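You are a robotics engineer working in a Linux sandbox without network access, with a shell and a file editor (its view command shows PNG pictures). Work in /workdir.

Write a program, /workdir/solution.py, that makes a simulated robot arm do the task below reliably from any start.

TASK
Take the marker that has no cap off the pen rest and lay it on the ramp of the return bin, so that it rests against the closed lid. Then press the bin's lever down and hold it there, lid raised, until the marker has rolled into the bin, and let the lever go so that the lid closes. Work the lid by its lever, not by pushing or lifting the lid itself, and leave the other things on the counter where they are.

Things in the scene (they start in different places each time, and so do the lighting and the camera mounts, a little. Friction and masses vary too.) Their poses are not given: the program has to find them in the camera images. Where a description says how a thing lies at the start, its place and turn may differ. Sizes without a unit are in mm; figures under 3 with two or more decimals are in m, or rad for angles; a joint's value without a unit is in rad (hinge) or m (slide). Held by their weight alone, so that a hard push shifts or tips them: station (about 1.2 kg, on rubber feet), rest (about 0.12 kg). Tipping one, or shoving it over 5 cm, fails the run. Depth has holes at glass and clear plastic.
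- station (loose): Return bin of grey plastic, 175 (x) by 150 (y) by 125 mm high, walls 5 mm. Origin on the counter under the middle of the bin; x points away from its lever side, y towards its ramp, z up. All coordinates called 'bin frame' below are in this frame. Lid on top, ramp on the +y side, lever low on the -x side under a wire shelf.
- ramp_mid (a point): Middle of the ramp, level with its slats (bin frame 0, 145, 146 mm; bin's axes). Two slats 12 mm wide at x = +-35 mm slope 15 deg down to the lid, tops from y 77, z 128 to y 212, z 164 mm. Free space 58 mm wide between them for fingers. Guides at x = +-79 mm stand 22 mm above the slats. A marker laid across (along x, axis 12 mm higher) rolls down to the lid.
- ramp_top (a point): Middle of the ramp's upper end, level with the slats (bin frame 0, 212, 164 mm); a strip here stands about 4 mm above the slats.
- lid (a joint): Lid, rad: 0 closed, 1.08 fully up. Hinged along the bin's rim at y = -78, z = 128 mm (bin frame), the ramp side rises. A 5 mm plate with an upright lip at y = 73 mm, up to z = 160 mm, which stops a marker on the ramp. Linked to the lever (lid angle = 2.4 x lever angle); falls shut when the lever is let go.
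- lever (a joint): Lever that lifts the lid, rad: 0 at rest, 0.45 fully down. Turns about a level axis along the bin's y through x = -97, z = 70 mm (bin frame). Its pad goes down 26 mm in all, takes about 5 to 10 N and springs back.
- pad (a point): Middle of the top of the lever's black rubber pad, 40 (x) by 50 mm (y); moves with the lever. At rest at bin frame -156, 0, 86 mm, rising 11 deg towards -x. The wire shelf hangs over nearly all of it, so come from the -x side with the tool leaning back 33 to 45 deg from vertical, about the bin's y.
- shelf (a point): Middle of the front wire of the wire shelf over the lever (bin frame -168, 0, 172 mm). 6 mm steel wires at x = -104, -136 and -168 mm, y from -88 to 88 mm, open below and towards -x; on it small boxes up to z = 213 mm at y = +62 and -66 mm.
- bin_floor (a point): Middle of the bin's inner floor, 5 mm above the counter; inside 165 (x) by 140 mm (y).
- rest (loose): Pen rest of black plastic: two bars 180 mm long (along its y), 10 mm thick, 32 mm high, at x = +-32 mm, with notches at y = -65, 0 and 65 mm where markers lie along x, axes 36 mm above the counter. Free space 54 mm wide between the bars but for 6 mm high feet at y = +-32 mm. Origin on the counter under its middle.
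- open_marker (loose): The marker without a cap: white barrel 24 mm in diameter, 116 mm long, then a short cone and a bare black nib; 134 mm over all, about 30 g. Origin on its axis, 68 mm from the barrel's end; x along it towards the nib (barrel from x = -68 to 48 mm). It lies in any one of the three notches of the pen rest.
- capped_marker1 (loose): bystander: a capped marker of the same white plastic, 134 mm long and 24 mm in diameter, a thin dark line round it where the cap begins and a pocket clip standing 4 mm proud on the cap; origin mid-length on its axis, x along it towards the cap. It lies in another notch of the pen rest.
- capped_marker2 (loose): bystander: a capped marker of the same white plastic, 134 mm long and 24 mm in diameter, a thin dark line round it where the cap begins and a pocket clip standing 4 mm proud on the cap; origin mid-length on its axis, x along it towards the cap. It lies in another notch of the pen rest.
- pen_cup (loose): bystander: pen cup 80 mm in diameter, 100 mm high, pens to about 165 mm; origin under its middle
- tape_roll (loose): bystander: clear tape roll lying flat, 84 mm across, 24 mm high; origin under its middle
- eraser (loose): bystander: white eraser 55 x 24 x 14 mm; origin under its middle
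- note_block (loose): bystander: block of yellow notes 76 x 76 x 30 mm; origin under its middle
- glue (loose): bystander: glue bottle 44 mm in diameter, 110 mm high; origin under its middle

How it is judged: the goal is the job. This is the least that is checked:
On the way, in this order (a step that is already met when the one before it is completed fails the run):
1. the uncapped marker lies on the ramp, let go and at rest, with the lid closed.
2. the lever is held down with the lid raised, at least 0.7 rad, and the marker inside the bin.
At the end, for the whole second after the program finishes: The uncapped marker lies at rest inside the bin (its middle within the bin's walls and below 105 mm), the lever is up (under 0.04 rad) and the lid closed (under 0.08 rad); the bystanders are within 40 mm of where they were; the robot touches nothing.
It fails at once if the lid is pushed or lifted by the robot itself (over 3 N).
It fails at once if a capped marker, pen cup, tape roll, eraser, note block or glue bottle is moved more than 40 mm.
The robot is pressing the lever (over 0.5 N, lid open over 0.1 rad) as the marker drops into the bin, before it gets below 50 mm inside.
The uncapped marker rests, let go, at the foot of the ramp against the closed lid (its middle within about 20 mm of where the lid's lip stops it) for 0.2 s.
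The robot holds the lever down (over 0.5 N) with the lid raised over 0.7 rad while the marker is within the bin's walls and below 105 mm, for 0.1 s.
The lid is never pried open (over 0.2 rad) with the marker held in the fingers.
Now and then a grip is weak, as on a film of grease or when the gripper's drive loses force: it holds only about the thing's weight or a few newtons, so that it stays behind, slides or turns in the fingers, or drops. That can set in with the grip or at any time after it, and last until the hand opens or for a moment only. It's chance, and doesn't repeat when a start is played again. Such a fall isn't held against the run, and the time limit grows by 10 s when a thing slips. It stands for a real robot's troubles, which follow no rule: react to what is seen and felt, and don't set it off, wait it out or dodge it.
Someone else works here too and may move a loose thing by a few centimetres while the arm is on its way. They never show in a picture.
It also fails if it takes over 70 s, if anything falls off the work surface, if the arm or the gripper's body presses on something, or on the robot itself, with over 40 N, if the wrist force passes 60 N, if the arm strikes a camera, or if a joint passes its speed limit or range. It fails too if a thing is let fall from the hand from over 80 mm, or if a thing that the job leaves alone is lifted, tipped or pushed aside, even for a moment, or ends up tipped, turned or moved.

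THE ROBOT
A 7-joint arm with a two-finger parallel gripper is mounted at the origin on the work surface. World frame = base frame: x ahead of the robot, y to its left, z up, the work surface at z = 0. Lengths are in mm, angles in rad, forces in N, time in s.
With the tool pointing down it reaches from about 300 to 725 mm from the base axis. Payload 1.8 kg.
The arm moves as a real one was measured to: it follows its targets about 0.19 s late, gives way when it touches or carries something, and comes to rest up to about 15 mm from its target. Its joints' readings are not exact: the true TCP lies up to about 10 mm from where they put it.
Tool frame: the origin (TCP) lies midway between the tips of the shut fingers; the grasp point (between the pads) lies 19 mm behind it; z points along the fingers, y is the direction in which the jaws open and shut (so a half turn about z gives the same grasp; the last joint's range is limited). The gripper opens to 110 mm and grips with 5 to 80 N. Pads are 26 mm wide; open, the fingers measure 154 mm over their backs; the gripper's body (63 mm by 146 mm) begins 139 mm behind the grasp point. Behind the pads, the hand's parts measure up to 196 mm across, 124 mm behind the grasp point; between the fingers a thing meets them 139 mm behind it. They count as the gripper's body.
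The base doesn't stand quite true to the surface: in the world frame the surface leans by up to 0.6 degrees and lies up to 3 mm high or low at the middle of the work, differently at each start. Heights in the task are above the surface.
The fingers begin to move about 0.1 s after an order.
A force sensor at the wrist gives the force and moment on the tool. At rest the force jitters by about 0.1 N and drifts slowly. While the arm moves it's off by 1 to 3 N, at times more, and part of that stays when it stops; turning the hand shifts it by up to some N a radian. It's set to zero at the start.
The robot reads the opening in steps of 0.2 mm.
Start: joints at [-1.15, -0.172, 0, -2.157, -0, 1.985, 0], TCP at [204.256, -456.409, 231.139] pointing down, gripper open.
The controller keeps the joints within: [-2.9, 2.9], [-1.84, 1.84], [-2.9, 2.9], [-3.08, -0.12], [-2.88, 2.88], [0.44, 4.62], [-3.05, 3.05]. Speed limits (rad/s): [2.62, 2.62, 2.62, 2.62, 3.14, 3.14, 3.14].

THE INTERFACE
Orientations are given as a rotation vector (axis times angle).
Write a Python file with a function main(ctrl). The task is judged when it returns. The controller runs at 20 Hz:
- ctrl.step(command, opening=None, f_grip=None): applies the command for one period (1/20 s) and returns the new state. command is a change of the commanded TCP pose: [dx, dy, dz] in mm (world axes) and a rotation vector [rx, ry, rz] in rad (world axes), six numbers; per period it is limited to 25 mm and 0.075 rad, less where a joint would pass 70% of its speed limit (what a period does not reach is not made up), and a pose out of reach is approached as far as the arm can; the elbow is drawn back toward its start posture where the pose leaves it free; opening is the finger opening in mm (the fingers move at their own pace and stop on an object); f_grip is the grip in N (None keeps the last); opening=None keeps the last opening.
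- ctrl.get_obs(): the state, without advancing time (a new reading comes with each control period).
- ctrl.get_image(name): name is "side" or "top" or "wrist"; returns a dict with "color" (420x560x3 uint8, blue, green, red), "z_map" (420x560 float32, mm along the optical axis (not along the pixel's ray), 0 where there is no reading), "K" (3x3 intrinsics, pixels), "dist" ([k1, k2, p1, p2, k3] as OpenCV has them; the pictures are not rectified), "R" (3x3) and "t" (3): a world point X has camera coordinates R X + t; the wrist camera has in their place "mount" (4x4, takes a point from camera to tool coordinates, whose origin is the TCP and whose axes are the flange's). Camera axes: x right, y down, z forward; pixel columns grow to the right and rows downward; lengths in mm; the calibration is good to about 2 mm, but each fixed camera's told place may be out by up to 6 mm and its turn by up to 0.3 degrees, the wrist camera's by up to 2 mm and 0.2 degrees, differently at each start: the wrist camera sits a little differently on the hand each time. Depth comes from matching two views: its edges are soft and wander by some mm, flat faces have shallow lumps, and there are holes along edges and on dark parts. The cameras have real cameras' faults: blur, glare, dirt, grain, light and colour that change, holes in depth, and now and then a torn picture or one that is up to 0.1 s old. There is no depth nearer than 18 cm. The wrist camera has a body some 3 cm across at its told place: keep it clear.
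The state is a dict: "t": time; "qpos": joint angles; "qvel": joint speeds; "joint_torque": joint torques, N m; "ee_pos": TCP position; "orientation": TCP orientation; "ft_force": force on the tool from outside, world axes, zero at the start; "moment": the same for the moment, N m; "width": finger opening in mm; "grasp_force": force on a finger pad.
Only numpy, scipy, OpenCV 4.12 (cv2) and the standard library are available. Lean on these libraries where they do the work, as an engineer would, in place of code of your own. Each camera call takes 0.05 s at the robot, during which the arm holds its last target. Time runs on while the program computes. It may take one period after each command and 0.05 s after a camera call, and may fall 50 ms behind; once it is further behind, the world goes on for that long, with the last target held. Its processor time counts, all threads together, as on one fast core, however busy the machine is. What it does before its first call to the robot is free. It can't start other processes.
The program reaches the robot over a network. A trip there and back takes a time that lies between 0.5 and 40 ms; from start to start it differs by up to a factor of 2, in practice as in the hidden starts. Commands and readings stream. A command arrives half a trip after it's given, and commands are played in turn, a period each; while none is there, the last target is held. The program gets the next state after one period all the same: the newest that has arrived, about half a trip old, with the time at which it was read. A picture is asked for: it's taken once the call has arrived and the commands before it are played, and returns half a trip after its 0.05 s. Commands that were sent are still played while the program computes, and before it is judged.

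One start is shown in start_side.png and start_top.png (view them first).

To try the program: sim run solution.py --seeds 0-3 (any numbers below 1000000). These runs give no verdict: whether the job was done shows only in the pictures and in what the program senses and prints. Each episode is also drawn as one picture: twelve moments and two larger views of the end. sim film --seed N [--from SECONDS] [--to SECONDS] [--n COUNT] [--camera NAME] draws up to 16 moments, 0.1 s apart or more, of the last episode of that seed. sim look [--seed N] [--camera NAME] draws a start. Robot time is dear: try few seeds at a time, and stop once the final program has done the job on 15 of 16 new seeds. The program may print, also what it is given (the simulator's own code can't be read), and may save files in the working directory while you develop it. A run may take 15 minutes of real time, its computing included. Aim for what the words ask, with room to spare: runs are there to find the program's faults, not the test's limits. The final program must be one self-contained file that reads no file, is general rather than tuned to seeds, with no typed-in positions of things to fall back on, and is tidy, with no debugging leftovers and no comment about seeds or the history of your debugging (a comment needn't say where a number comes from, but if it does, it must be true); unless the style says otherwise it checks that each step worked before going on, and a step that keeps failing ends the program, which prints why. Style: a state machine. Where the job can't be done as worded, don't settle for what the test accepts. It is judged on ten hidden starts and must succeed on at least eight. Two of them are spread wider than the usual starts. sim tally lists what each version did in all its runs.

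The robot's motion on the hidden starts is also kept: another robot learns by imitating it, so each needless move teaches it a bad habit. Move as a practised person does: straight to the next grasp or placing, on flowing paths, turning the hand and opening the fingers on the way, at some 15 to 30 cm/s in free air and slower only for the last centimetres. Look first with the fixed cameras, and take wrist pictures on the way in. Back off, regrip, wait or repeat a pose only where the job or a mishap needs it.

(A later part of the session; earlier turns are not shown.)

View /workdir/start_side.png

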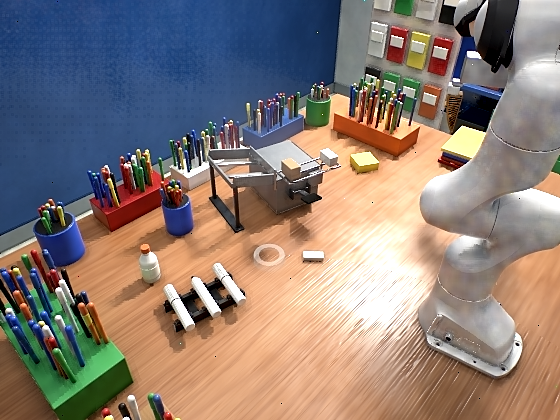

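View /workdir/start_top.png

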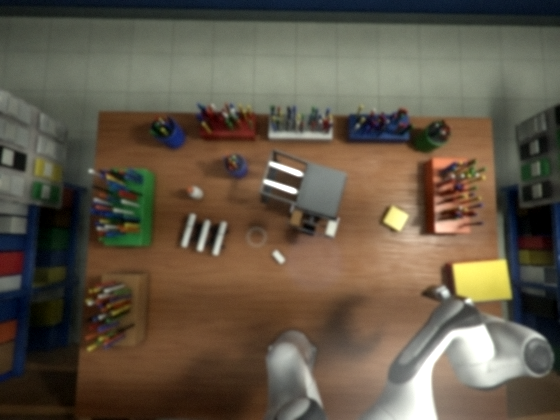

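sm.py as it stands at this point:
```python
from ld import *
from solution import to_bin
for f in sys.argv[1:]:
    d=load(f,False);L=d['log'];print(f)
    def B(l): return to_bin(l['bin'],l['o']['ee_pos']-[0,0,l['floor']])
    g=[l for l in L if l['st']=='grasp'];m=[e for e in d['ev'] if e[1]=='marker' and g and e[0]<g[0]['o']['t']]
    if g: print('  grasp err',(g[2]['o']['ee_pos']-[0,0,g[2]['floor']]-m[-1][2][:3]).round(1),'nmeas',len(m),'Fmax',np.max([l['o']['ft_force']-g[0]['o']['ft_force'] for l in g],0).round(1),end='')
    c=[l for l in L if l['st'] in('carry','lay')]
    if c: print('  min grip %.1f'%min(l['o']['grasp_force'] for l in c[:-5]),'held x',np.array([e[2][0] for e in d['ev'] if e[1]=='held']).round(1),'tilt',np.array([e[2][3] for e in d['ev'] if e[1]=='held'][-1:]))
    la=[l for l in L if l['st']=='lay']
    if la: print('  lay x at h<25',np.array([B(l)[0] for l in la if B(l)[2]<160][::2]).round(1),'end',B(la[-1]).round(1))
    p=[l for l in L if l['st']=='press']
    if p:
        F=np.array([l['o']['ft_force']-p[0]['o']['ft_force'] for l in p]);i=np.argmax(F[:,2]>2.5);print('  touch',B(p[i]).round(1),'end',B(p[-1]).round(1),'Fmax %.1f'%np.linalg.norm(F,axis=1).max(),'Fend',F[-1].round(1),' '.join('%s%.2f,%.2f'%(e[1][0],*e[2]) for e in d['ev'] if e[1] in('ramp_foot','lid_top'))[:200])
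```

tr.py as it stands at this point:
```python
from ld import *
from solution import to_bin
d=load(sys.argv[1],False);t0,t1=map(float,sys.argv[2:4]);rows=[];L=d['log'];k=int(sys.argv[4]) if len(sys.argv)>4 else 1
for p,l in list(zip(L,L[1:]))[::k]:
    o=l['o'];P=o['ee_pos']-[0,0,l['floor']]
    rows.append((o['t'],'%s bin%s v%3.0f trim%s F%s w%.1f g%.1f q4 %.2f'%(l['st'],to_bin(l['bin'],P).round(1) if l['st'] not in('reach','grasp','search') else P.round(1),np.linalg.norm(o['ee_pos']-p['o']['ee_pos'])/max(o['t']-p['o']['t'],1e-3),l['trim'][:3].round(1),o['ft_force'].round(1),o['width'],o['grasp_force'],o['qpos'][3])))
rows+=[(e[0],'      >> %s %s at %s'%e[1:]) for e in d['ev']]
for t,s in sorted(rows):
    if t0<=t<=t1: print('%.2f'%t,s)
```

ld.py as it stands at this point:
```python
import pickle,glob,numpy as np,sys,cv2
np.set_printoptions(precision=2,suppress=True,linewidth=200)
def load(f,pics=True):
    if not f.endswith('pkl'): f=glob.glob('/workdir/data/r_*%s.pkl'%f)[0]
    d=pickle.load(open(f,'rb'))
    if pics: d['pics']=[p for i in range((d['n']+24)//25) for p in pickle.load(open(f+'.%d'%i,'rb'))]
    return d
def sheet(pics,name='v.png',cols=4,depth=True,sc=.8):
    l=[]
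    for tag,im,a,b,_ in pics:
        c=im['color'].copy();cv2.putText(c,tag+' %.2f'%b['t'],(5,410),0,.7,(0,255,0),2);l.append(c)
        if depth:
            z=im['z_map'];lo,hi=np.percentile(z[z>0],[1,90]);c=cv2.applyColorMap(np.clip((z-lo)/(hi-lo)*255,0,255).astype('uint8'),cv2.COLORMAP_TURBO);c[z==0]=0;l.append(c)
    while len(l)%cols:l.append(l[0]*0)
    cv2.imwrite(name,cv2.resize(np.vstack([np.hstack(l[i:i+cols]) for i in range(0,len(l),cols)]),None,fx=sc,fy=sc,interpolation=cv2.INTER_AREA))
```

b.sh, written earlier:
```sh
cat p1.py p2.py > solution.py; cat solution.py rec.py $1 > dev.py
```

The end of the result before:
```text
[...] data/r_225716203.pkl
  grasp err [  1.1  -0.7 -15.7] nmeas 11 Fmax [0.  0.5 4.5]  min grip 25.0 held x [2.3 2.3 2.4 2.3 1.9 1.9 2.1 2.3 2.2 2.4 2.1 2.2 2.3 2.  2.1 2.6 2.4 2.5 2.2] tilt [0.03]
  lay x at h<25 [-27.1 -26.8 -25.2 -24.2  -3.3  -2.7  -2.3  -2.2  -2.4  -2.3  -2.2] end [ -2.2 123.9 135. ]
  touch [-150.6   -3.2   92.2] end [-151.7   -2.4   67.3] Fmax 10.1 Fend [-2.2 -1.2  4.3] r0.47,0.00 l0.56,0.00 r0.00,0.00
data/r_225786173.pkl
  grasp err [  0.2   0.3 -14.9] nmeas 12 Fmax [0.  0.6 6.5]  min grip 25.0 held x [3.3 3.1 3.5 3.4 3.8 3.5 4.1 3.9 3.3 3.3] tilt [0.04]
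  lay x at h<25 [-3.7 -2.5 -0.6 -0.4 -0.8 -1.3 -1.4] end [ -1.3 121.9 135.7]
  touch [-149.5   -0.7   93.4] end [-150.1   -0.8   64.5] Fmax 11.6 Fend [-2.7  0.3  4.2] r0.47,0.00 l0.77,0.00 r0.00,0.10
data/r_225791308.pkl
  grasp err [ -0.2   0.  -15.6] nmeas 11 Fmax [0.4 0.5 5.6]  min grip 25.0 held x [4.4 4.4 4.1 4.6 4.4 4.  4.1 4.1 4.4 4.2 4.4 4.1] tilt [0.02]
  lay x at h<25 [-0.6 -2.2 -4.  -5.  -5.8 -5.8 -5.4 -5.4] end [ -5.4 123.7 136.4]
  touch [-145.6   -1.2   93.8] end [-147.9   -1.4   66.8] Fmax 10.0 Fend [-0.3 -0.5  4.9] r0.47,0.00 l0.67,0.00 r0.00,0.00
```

```bash
cd /workdir; mv data/r_* old/; cat > hookf.py <<'E'
def HOOK(j):
    st=j.arm.ctrl.step;S=dict(n=0,t0=None)
    def step(c,opening=None,f_grip=None):
        a=j.arm
        if S['t0'] is None and j.held is not None:
            d=np.linalg.norm(a.pose[:2]-j.lay_pose()[:2])
            if MODE=='behind' or (MODE=='early' and a.pose[2]>75) or (MODE=='mid' and a.pose[2]>170) or (MODE=='late' and d<50): S['t0']=a.ticks
        if S['t0'] is not None and a.ticks-S['t0']<(16 if MODE=='behind' else 4): opening=28.0
        return st(c,opening=opening,f_grip=f_grip)
    j.arm.ctrl.step=step
    if MODE=='set':
        sw=j.sits_well
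        j.sits_well=lambda: sw() and bool(j.setbacks)
E
for m in behind early mid late set; do sh b.sh hookf.py; (cat dev.py; echo "MODE='$m'") > dev_$m.py; done
sim run dev_behind.py --seeds 21; sim run dev_early.py --seeds 22; sim run dev_mid.py --seeds 23; sim run dev_late.py --seeds 24; sim run dev_set.py --seeds 25
```

```text
seed 21: ran (30.7 s, 0.72 s of it while the program computed)
  peaks (forces smoothed over 0.04 s; joint_speed as a share of its limit): {'wrist_N': 11.08, 'joint_speed': 0.4}
  printed:
    8.5 s: the marker has slipped
    done: the marker is in the bin and the lid is closed
    survey@0.0 reach@0.0 grasp@7.0 carry@7.3 lost_grip@8.3 search@8.5 reach@11.5 grasp@15.1 carry@15.4 lay@18.1 withdraw@20.2 approach_lever@21.0 press@24.0 hold_open@25.7 let_go@27.7 
     /workdir/data/r_226017695.pkl bin [644.29 -83.58   1.    -0.26] marker [459.32 468.93  35.63  -0.22  -0.  ] held [  2.85   0.89 -16.7    0.01] q4min -2.68
seed 21 drawn, picture: /workdir/pics/film_32_21.png
1 run
seed 22: ran (25.15 s, 0.44 s of it while the program computed)
  peaks (forces smoothed over 0.04 s; joint_speed as a share of its limit): {'wrist_N': 10.69, 'joint_speed': 0.45}
  printed:
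    8.2 s: the marker has slipped
    done: the marker is in the bin and the lid is closed
    survey@0.0 reach@0.0 grasp@6.4 carry@6.7 lost_grip@8.0 search@8.2 reach@9.4 grasp@12.0 carry@12.3 lay@14.4 withdraw@16.6 approach_lever@17.4 press@20.5 hold_open@21.9 let_go@22.3 
     /workdir/data/r_226113686.pkl bin [ 684.05 -159.91   -0.15   -0.09] marker [550.19 209.42  11.75   0.14  -0.01] held [ 3.95  1.33 -9.94  0.01] q4min -2.53
seed 22 drawn, picture: /workdir/pics/film_33_22.png
1 run
seed 23: ran (26.07 s, 0.27 s of it while the program computed)
  peaks (forces smoothed over 0.04 s; joint_speed as a share of its limit): {'wrist_N': 10.58, 'joint_speed': 0.47}; upsets: ['station was moved 27 mm at 12.1 s']
  printed:
    8.1 s: the marker has slipped
    done: the marker is in the bin and the lid is closed
    survey@0.0 reach@0.0 grasp@5.8 carry@6.1 lost_grip@7.9 search@8.1 reach@10.5 grasp@13.2 carry@13.5 lay@15.8 withdraw@17.5 approach_lever@18.4 press@21.4 hold_open@22.8 let_go@23.1 
     /workdir/data/r_226228590.pkl bin [ 648.74 -239.25    0.81   -0.29] marker [525.06   8.21  11.86  -0.2   -0.01] held [ 5.11  1.12 -9.72  0.02] q4min -2.62
seed 23 drawn, picture: /workdir/pics/film_34_23.png
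1 run
seed 24: ran (18.8 s, 0.17 s of it while the program computed)
  peaks (forces smoothed over 0.04 s; joint_speed as a share of its limit): {'wrist_N': 9.28, 'joint_speed': 0.38}; upsets: ['station was moved 35 mm at 9.2 s']
  printed:
    done: the marker is in the bin and the lid is closed
    survey@0.0 reach@0.0 grasp@6.0 carry@6.3 lay@9.0 withdraw@9.9 approach_lever@10.8 press@13.8 hold_open@15.5 let_go@15.9 
     /workdir/data/r_226293453.pkl bin [ 561.81 -240.06    0.34   -0.14] marker [433.88 322.57  35.7   -0.21  -0.01] held [  3.48  -1.02 -18.28   0.02] q4min -2.76
seed 24 drawn, picture: /workdir/pics/film_35_24.png
1 run
seed 25: ran (29.01 s, 0.34 s of it while the program computed)
  peaks (forces smoothed over 0.04 s; joint_speed as a share of its limit): {'wrist_N': 9.57, 'joint_speed': 0.46}
  printed:
    8.4 s: the marker has shifted in the fingers
    done: the marker is in the bin and the lid is closed
    survey@0.0 reach@0.0 grasp@6.2 carry@6.5 set_down@8.4 search@12.6 reach@14.0 grasp@15.8 carry@16.1 lay@18.3 withdraw@20.3 approach_lever@21.1 press@24.1 hold_open@25.7 let_go@26.1 
     /workdir/data/r_226416990.pkl bin [ 658.78 -163.28   -0.06   -0.2 ] marker [557.53 186.3   11.62   0.31  -0.  ] held [ 4.49 -0.45 -8.9   0.  ] q4min -2.67
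seed 25 drawn, picture: /workdir/pics/film_36_25.png
1 run
```

```bash
cd /workdir; python3 sm.py data/r_*pkl; python3 tr.py 226017695 3.5 15.5 6 | cut -c1-120; python3 tr.py 226293453 8.4 10.8 2 | cut -c1-120; python3 -c "
from ld import *
P=load('226017695')['pics'];sheet([p for p in P if p[0]=='search'][:6]+[p for p in P if p[0]=='hold_open'][:2])"
```

View /workdir/v.png

View /workdir/pics/film_34_23.png

```text
data/r_226017695.pkl
  grasp err [  2.2  -0.9 -16. ] nmeas 11 Fmax [0.5 0.2 3.8]  min grip 0.0 held x [2.9 2.7 3.1 2.8 3.2 3.2 3.  3.1 2.8 2.8] tilt [0.01]
  lay x at h<25 [-1.5 -0.2 -0.2 -1.7 -2.8 -2.8 -2.1] end [ -1.9 124.1 136.3]
  touch [-149.3   -3.7   91. ] end [-150.1   -2.9   63.7] Fmax 12.2 Fend [-1.6 -0.5  4.5] r0.00,0.00 r0.00,0.00 r0.00,0.00 r0.00,0.00 r0.50,0.00 l0.62,0.00 r0.00,0.05
data/r_226113686.pkl
  grasp err [  0.9   0.7 -15.8] nmeas 11 Fmax [0.8 0.1 4.9]  min grip 0.0 held x [4.5 4.1 3.9 4.1 4.4 3.6 3.9 4.3 4.1 3.8 4. ] tilt [0.01]
  lay x at h<25 [-1.9 -0.9 -0.6 -1.2 -1.2 -1.1 -1. ] end [ -1.  123.6 142.6]
  touch [-149.2   -0.1   94.5] end [-149.7   -0.7   68.4] Fmax 11.6 Fend [-1.4 -1.3  5.6] r0.00,0.75 r0.00,0.53 r0.00,0.62 r0.53,0.00 l0.75,0.00 r0.00,0.03
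data/r_226228590.pkl
  grasp err [ -0.1   0.2 -15.3] nmeas 12 Fmax [0.4 0.3 6.7]  min grip 0.0 held x [4.9 4.9 5.6 4.9 4.6 5.  4.9 4.9 5.4 5.2 4.4 5.1 4.5 5.2 5.2] tilt [0.02]
  lay x at h<25 [-2.3 -3.2 -4.  -4.1] end [ -3.9 122.7 143.4]
  touch [-149.4   -1.4   94.2] end [-150.1   -1.3   68.8] Fmax 10.9 Fend [-1.4 -0.9  4.8] r0.00,1.00 r0.00,0.97 r0.00,1.00 r0.00,1.00 r0.00,0.97 r0.53,0.00 l0.90,0.00 r0.00,0.05
data/r_226293453.pkl
  grasp err [ -0.3   0.6 -15.7] nmeas 11 Fmax [0.  0.  6.1]  min grip 0.0 held x [2.9 2.8 3.2 3.1 3.7] tilt [0.02]
  lay x at h<25 [] end [ 19.8 135.  182.6]
  touch [-147.     1.8   92.3] end [-148.7    1.5   64.3] Fmax 9.5 Fend [-2.   2.3  7.1] r0.17,0.00 l0.92,0.00 r0.00,0.23
data/r_226416990.pkl
  grasp err [  0.3   0.2 -15.1] nmeas 11 Fmax [0.5 0.2 5.8]  min grip 25.0 held x [3.3 2.9 4.8 4.4 4.6 4.5 4.6 4.4 4.8 4.6 4.7 4.5 4.4] tilt [0.]
  lay x at h<25 [-3.2 -1.6 -2.  -2.5 -2.3 -2.1] end [ -2.1 122.1 144.2]
  touch [-144.4   -3.1   92.5] end [-145.4   -2.1   65.8] Fmax 10.1 Fend [-0.7 -1.3  4.7] r0.00,0.00 r0.00,0.00 r0.47,0.00 l0.81,0.00 r0.00,0.00
3.52 reach bin[361.6 117.4 244. ] v264 trim[ 5.  -0.1  0.3] F[-1.5  0.4 -1.3] w52.1 g0.0 q4 -2.48
3.83 reach bin[376.9 198.2 239.5] v270 trim[4.6 0.1 0.7] F[-1.  -0.2 -0.7] w52.1 g0.0 q4 -2.37
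3.89       >> marker [464.68 466.61  35.6   -0.21  -0.  ] at [380.23 214.85 232.82  -0.33   0.01   0.01]
4.16       >> marker [464.74 466.43  35.56  -0.21  -0.01] at [397.28 263.65 238.55  -0.27   0.01   0.01]
4.26 reach bin[405.6 281.  240. ] v193 trim[ 8.6 -0.8  0.5] F[0.4 1.6 0.9] w52.1 g0.0 q4 -2.16
4.42       >> marker [463.55 467.42  35.52  -0.2   -0.01] at [417.24 306.59 238.77  -0.23   0.01   0.  ]
4.62 reach bin[427.1 339.3 230.1] v161 trim[6.7 0.5 0.2] F[-0.7  0.9  0.3] w52.1 g0.0 q4 -2.00
4.69       >> marker [463.59 467.78  35.7   -0.2   -0.01] at [430.48 349.4  226.14  -0.21   0.     0.  ]
4.96       >> marker [462.3  468.57  35.48  -0.21  -0.  ] at [441.07 390.35 200.5   -0.21   0.     0.  ]
5.06 reach bin[446.4 406.4 188.4] v207 trim[8.5 2.3 3.2] F[-0.2  2.3  0.6] w52.1 g0.0 q4 -1.85
5.22       >> marker [460.91 469.36  35.58  -0.21  -0.  ] at [453.82 428.95 167.74  -0.2   -0.01   0.  ]
5.42 reach bin[459.1 451.3 140.1] v157 trim[9.2 3.5 4.1] F[-0.2  1.8  1.7] w52.1 g0.0 q4 -1.73
5.49       >> marker [460.63 468.67  35.37  -0.21  -0.  ] at [460.44 456.32 131.58  -0.2   -0.02   0.  ]
5.75       >> marker [460.27 467.23  35.82  -0.2   -0.01] at [462.94 466.49 103.06  -0.2   -0.02   0.  ]
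5.85 reach bin[464.3 468.4  92.7] v105 trim[10.   6.   4.9] F[ 0.  -0.3 -0.4] w52.1 g0.0 q4 -1.71
6.02       >> marker [459.85 467.37  35.87  -0.2   -0.01] at [465.99 470.8   76.6   -0.21  -0.02   0.  ]
6.22 reach bin[466.2 471.5  60.5] v 67 trim[6.7 4.2 4.4] F[-0.9  0.9  0. ] w52.1 g0.0 q4 -1.72
6.28       >> marker [459.58 467.5   35.93  -0.21  -0.01] at [466.   470.91  55.69  -0.2   -0.02   0.  ]
6.54       >> marker [459.66 468.    35.95  -0.21  -0.01] at [463.84 467.65  42.93  -0.2   -0.01  -0.  ]
6.64 reach bin[463.3 466.7  38. ] v 50 trim[3.1 3.5 3.2] F[-0.8  0.3 -0.5] w52.1 g0.0 q4 -1.76
6.94 reach bin[462.6 466.2  24.8] v 40 trim[0.8 5.1 1.6] F[-0.6  0.7 -0.2] w52.1 g0.0 q4 -1.77
7.24 grasp bin[461.3 467.9  19.3] v 12 trim[-1.5  6.1  0.4] F[-0.4  0.1  3. ] w21.2 g25.0 q4 -1.77
7.54 carry bin[-314.1  480.7   18.2] v  9 trim[-2.9  5.7  0.2] F[-0.3 -0.  -0. ] w27.7 g0.0 q4 -1.77
7.84 carry bin[-313.8  484.2   27.8] v 92 trim[-3.6  4.1  1.7] F[ 0.1  1.  -0.3] w27.9 g0.0 q4 -1.77
8.14 carry bin[-309.2  479.2   73.1] v174 trim[-6.4  1.2  2.5] F[-0.6  2.2  0.1] w27.9 g0.0 q4 -1.77
8.44 lost_grip bin[-280.3  449.7  119.6] v252 trim[-9.6  1.   3.2] F[-0.9  0.8 -1.2] w0.5 g0.0 q4 -1.77
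8.74 search bin[510.4 373.8 157.7] v172 trim[-14.5  -1.3   3.2] F[ 0.2 -1.1 -0.2] w38.5 g0.0 q4 -1.79
8.91       >> ramp_foot [0. 0.] at [509.36 363.56 164.55  -0.24   0.03  -0.01]
9.11 search bin[505.3 364.4 164.4] v 18 trim[-14.1   0.2   3. ] F[-0.5  0.5 -0.3] w52.1 g0.0 q4 -1.82
9.28       >> ramp_foot [0. 0.] at [504.59 364.99 163.3   -0.23   0.03  -0.01]
9.53 search bin[505.2 364.2 163.3] v  5 trim[-9.4  2.4  2.2] F[-0.2  0.5  0.2] w52.1 g0.0 q4 -1.82
9.83 search bin[507.2 365.  177.8] v113 trim[-5.4  5.2  2.3] F[ 0.6  0.  -1.5] w52.1 g0.0 q4 -1.78
10.13 search bin[499.3 377.  215.8] v122 trim[-5.1  4.2  2.8] F[-0.8 -1.3  0.6] w52.1 g0.0 q4 -1.72
10.43 search bin[473.1 391.5 231.2] v109 trim[-7.9 -0.9  2.2] F[-0.2  1.1  0.2] w52.1 g0.0 q4 -1.73
10.73 search bin[441.3 400.3 238.8] v115 trim[-10.1  -4.6   2.2] F[-1.   0.2  0.4] w52.1 g0.0 q4 -1.79
11.03 search bin[413.1 411.7 251.4] v 96 trim[-10.   -4.5   2.7] F[-2.1  0.2  0.1] w52.1 g0.0 q4 -1.82
11.10       >> ramp_foot [0. 0.] at [408.74 414.09 253.24   0.72   0.01  -0.01]
11.40 search bin[401.7 416.7 254. ] v 13 trim[-10.9  -3.7   2. ] F[-1.2  0.4 -0.1] w52.1 g0.0 q4 -1.83
11.47       >> ramp_foot [0. 0.] at [401.27 416.46 253.45   0.79   0.01  -0.01]
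11.73       >> marker [461.2  467.75  35.51  -0.22   0.  ] at [399.94 417.28 252.86   0.79   0.01  -0.01]
11.83 reach bin[399.9 417.3 252.8] v  2 trim[-11.1  -2.2   3.4] F[-1.2  0.  -0.1] w52.1 g0.0 q4 -1.83
12.00       >> marker [462.96 466.45  35.39  -0.22  -0.  ] at [400.73 415.99 251.82   0.75   0.    -0.01]
12.20 reach bin[402.9 417.1 241.7] v 73 trim[-9.3  1.5  3.6] F[-2.1  0.4  0.2] w52.1 g0.0 q4 -1.83
12.27       >> marker [462.73 466.64  35.37  -0.23  -0.  ] at [404.88 419.46 236.3    0.61  -0.    -0.01]
12.53       >> marker [462.67 467.34  35.5   -0.22  -0.01] at [413.19 429.52 212.97   0.44  -0.01  -0.01]
12.63 reach bin[418.7 433.8 206.3] v 93 trim[-4.   6.4  6.6] F[-2.4  0.1 -0.7] w52.1 g0.0 q4 -1.80
12.80       >> marker [461.34 467.67  35.47  -0.21  -0.  ] at [428.03 439.82 196.76   0.27  -0.01  -0.01]
13.00 reach bin[437.9 446.4 182.4] v 90 trim[-1.5  8.6  7.5] F[-1.3 -0.4  0.9] w52.1 g0.0 q4 -1.75
13.07       >> marker [462.24 467.79  35.47  -0.22  -0.  ] at [440.75 448.68 177.01   0.1   -0.    -0.01]
13.33       >> marker [460.34 468.55  35.62  -0.22   0.  ] at [449.48 457.01 154.62  -0.07  -0.    -0.01]
13.43 reach bin[453.1 459.8 145.9] v 96 trim[-0.5 10.2  7.4] F[-0.3  0.7 -0.3] w52.1 g0.0 q4 -1.71
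13.60       >> marker [459.86 468.66  35.55  -0.22   0.  ] at [457.72 463.52 131.85  -0.17   0.    -0.01]
13.80 reach bin[461.1 466.7 111.6] v100 trim[ 1.1 11.8  7.3] F[ 0.2  0.5 -0.3] w52.1 g0.0 q4 -1.70
13.86       >> marker [459.47 468.09  35.68  -0.19  -0.  ] at [462.05 467.97 105.49  -0.2    0.    -0.01]
14.12       >> marker [459.56 468.98  35.73  -0.22  -0.01] at [464.11 472.19  77.7   -0.2   -0.    -0.01]
14.22 reach bin[463.4 471.8  68.3] v 89 trim[-0.5  9.6  6.6] F[-0.8  0.8 -0.2] w52.1 g0.0 q4 -1.71
14.39       >> marker [459.19 468.61  35.92  -0.21  -0.01] at [461.9  470.37  57.33  -0.2   -0.    -0.02]
14.59 reach bin[460.2 468.8  48.5] v 39 trim[-1.9  7.6  5.2] F[-0.3  0.7  0.6] w52.1 g0.0 q4 -1.75
14.65       >> marker [459.28 469.12  35.5   -0.22   0.  ] at [460.04 468.66  46.04  -0.2   -0.    -0.01]
14.95 reach bin[459.8 468.7  30.5] v 52 trim[-1.7  7.5  2.9] F[-0.5  0.8 -0.1] w52.1 g0.0 q4 -1.76
15.25 grasp bin[459.8 469.   20.2] v 15 trim[-1.9  7.3  1.1] F[-0.4  0.7 -0.3] w47.2 g0.0 q4 -1.76
8.44 carry bin[-107.6  292.6  217.7] v239 trim[-5.1  8.5  4.5] F[ 0.8 -2.9 -0.4] w21.2 g25.0 q4 -2.08
8.54 carry bin[-98.1 275.2 216.2] v191 trim[-3.3  9.2  3.4] F[-0.7 -0.9 -0.8] w21.2 g25.0 q4 -2.06
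8.61       >> bin [ 593.51 -231.13    0.49   -0.15] at [540.89  43.96 215.76  -0.17   0.02  -0.  ]
8.61       >> held [  2.79  -1.23 -18.06   0.03] at [540.89  43.96 215.76  -0.17   0.02  -0.  ]
8.71 carry bin[-79.7 247.4 213.9] v202 trim[-1.6  9.9  3. ] F[ 0.2 -1.7 -0.2] w21.2 g25.0 q4 -2.02
8.81 carry bin[-69.5 232.4 212.8] v182 trim[-0.5 10.3  3.2] F[ 0.7 -0.3 -0.7] w21.2 g25.0 q4 -2.00
8.88       >> bin [ 594.03 -231.4     0.42   -0.15] at [563.72  -3.14 213.06  -0.16   0.02  -0.01]
8.88       >> held [  3.19  -0.81 -18.05   0.03] at [563.72  -3.14 213.06  -0.16   0.02  -0.01]
8.97 carry bin[-51.9 202.5 213.4] v213 trim[ 0.1 10.5  3.5] F[-0.1 -0.8 -0.3] w21.2 g25.0 q4 -1.94
9.07 lay bin[-42.7 185.9 214.1] v187 trim[ 0.6 10.7  3.7] F[ 0.3 -0.4 -1. ] w21.2 g25.0 q4 -1.91
9.14       >> bin [ 594.95 -231.18    0.49   -0.15] at [583.23 -53.29 215.25  -0.16   0.02  -0.02]
9.14       >> held [  3.15  -1.   -18.38   0.02] at [583.23 -53.29 215.25  -0.16   0.02  -0.02]
9.24 lay bin[-27.7 157.2 215.1] v188 trim[ 1.2 10.9  3.4] F[ 1.  -1.8 -0.1] w21.2 g25.0 q4 -1.86
9.34 lay bin[-20.2 144.4 213.7] v139 trim[ 1.9 11.1  3.1] F[ 0.4 -1.3  0.2] w21.2 g25.0 q4 -1.83
9.40       >> bin [ 564.96 -245.88    0.39   -0.15] at [598.6  -91.66 212.21  -0.16   0.01  -0.02]
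9.40       >> held [  3.72  -1.07 -18.29   0.02] at [598.6  -91.66 212.21  -0.16   0.01  -0.02]
9.50 lay bin[ 13.7 150.4 206.2] v 94 trim[ 2.6 11.2  3.2] F[ 0.3 -2.5  1.1] w27.7 g0.0 q4 -1.80
9.62       >> bin [ 562.68 -240.74    0.64   -0.15] at [ 602.14 -103.29  199.65   -0.16   -0.     -0.02]
9.67 lay bin[ 17.9 141.1 195.1] v 79 trim[ 3.5 10.7  4. ] F[-0.1 -2.   0.1] w16.3 g0.0 q4 -1.79
9.77 lay bin[ 18.2 139.9 188.9] v 57 trim[5.4 8.8 4.6] F[-0.6 -1.9  0.2] w2.0 g0.0 q4 -1.79
9.87 lay bin[ 19.3 137.4 184.5] v 54 trim[6.8 6.8 4.5] F[ 1.  -0.3 -0.7] w24.5 g0.0 q4 -1.79
9.97 withdraw bin[ 19.9 132.  180.7] v 71 trim[7.4 5.5 4.1] F[ 1.2 -0.   0.2] w39.8 g0.0 q4 -1.80
10.07 withdraw bin[ 18.5 125.6 176.9] v 74 trim[7.3 5.6 3.6] F[ 0.3 -2.  -0.2] w41.7 g0.0 q4 -1.81
10.17 withdraw bin[ 16.8 121.6 173.7] v 46 trim[6.5 6.8 3. ] F[-0.1 -1.5 -0.5] w42.0 g0.0 q4 -1.81
10.27 withdraw bin[ 16.  122.  172.7] v 16 trim[4.9 8.  2.6] F[-0.4 -1.5 -0.5] w42.0 g0.0 q4 -1.82
10.37 withdraw bin[ 16.9 126.1 175.6] v 63 trim[2.3 8.4 2.5] F[ 0.2 -1.5 -1.2] w42.0 g0.0 q4 -1.82
10.47 withdraw bin[ 17.4 131.1 182.7] v 96 trim[-0.7  7.6  3.1] F[ 0.6 -0.9 -1.8] w42.0 g0.0 q4 -1.82
10.57 withdraw bin[ 14.9 134.5 194.8] v140 trim[-3.4  5.6  3.9] F[-0.1 -1.5 -1. ] w42.0 g0.0 q4 -1.81
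10.67 withdraw bin[ 12.5 135.6 211.4] v174 trim[-4.7  3.1  4.5] F[-0.4 -0.5 -0.7] w42.0 g0.0 q4 -1.79
10.77 withdraw bin[ 11.5 134.3 229. ] v174 trim[-4.5  1.   4.8] F[ 0.9 -0.6  0.5] w42.0 g0.0 q4 -1.76
```

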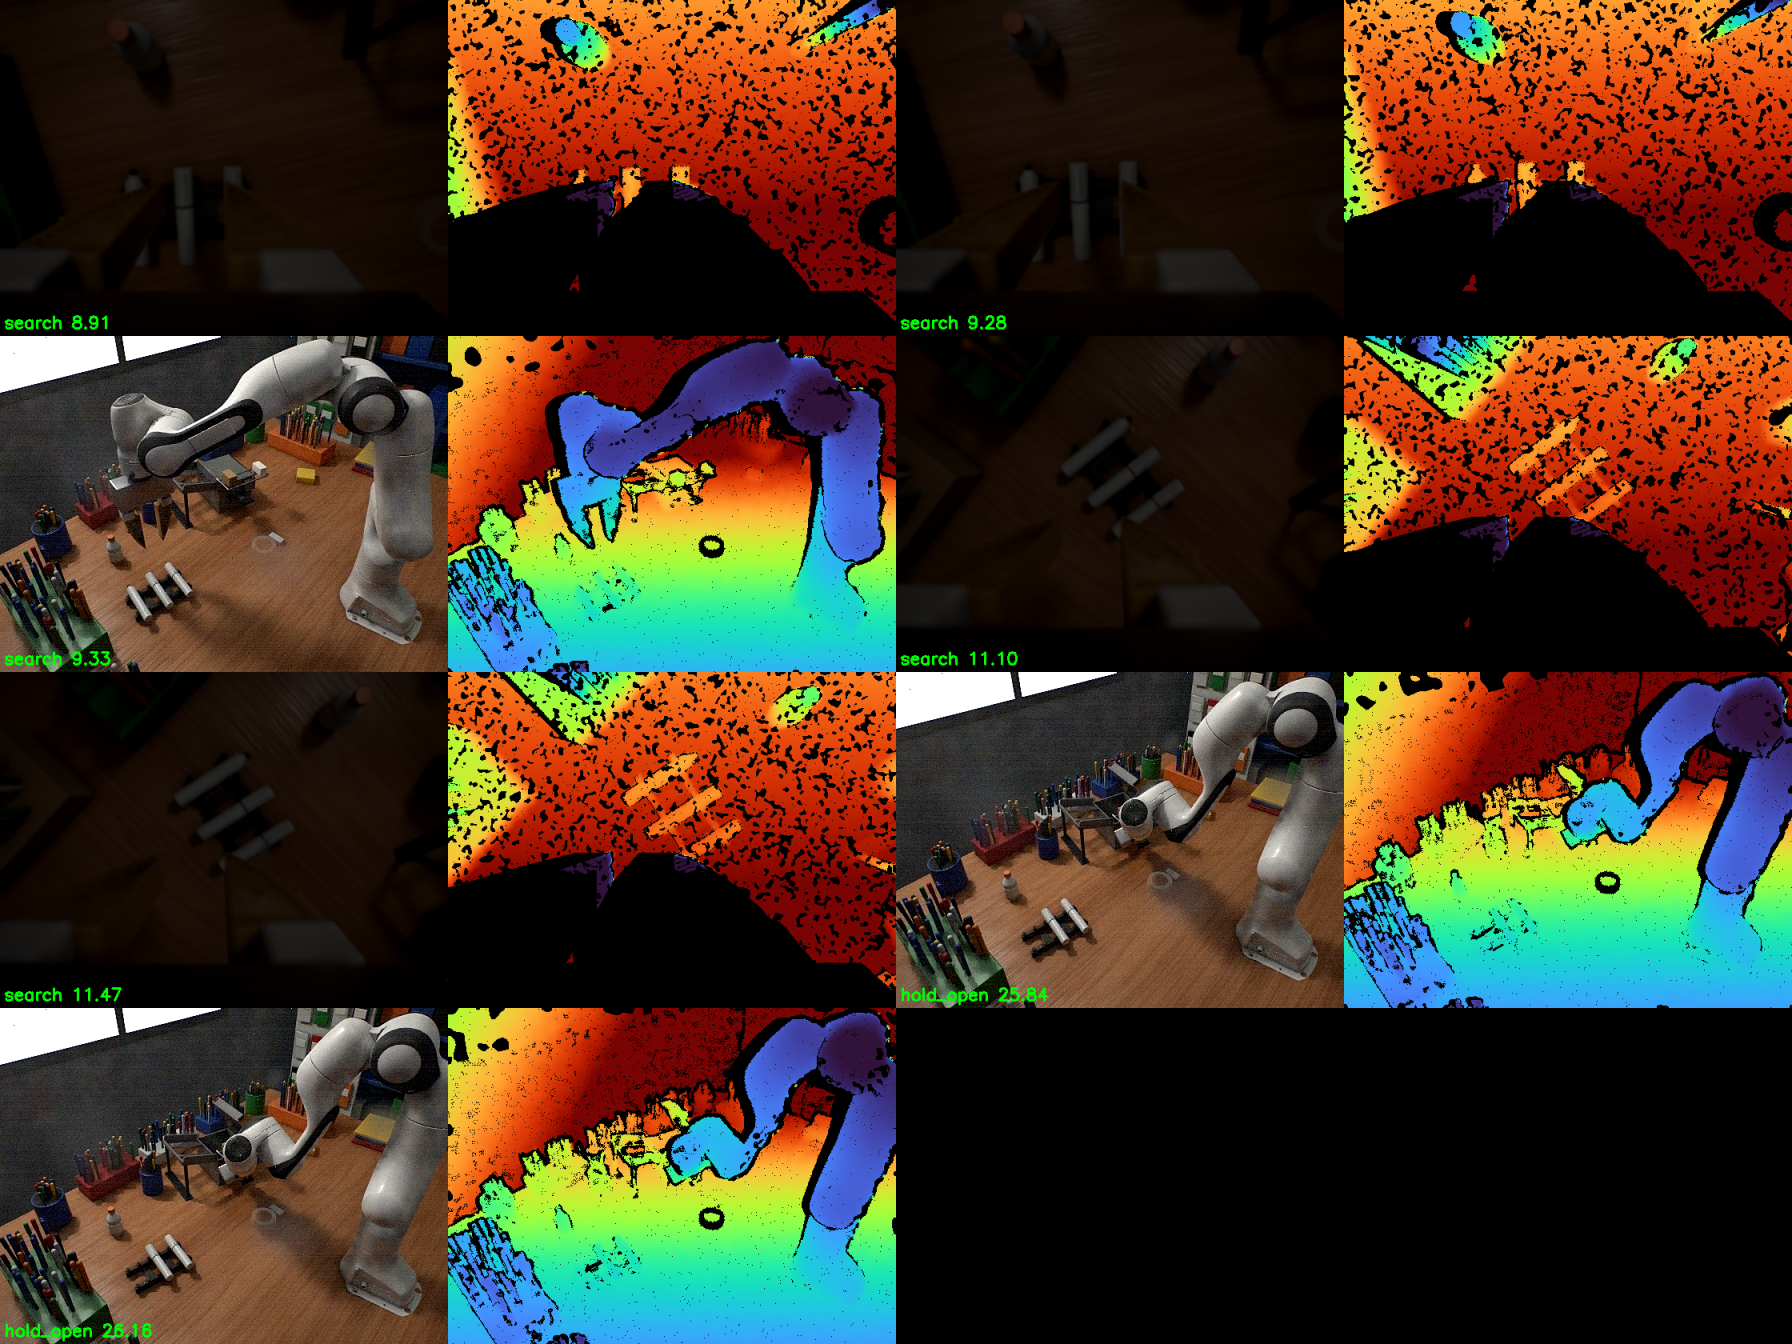

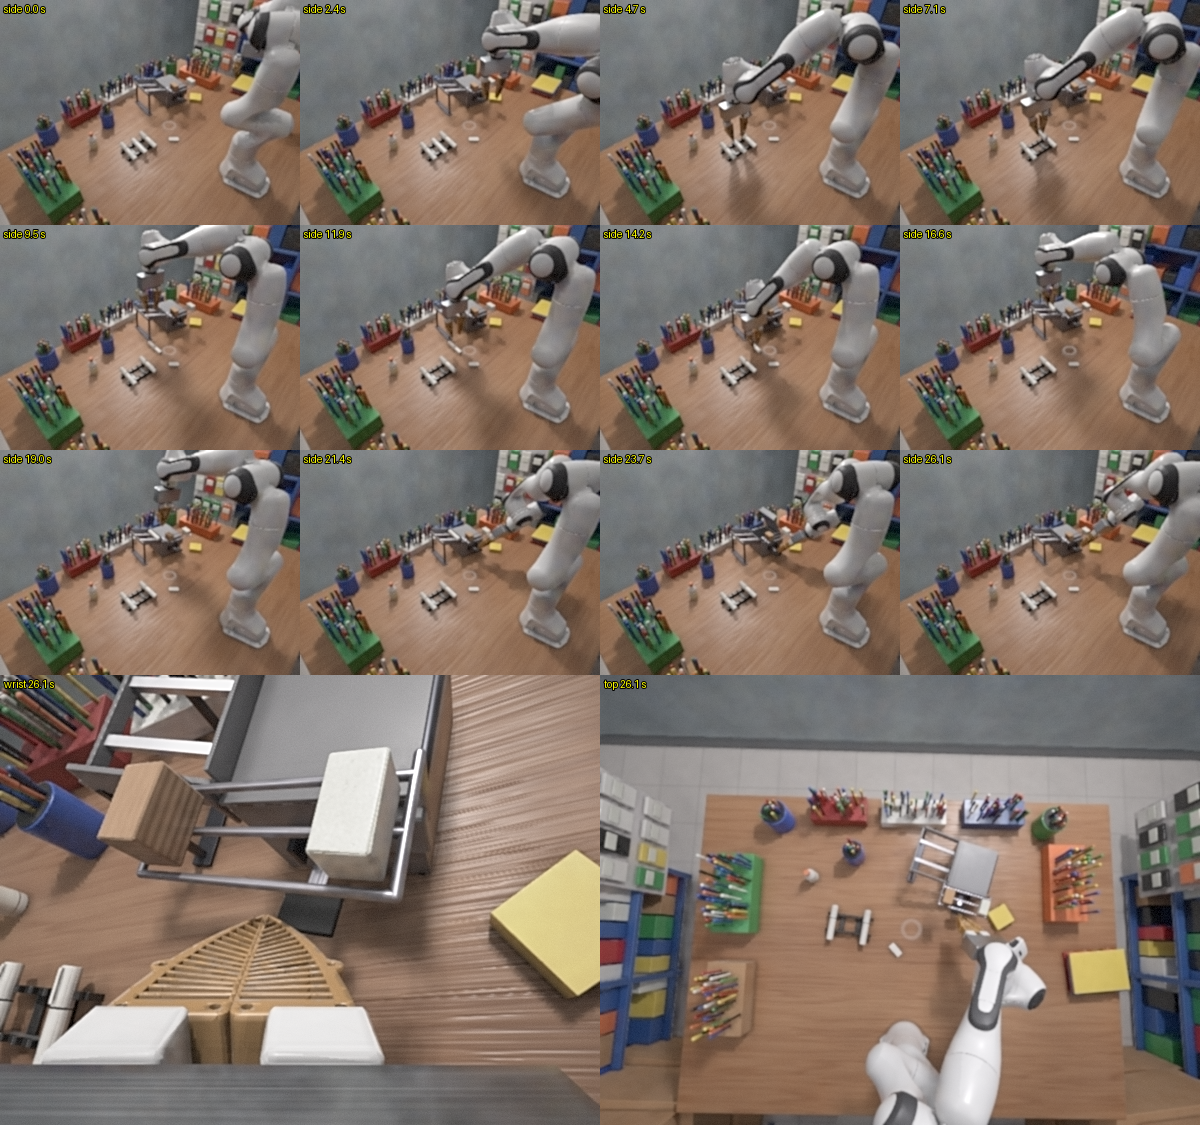

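```bash
cd /workdir; sim film --seed 24 --from 9.4 --to 17 --n 16 --camera wrist
```

View /workdir/pics/part_2_24.png

```text
picture: /workdir/pics/part_2_24.png
```

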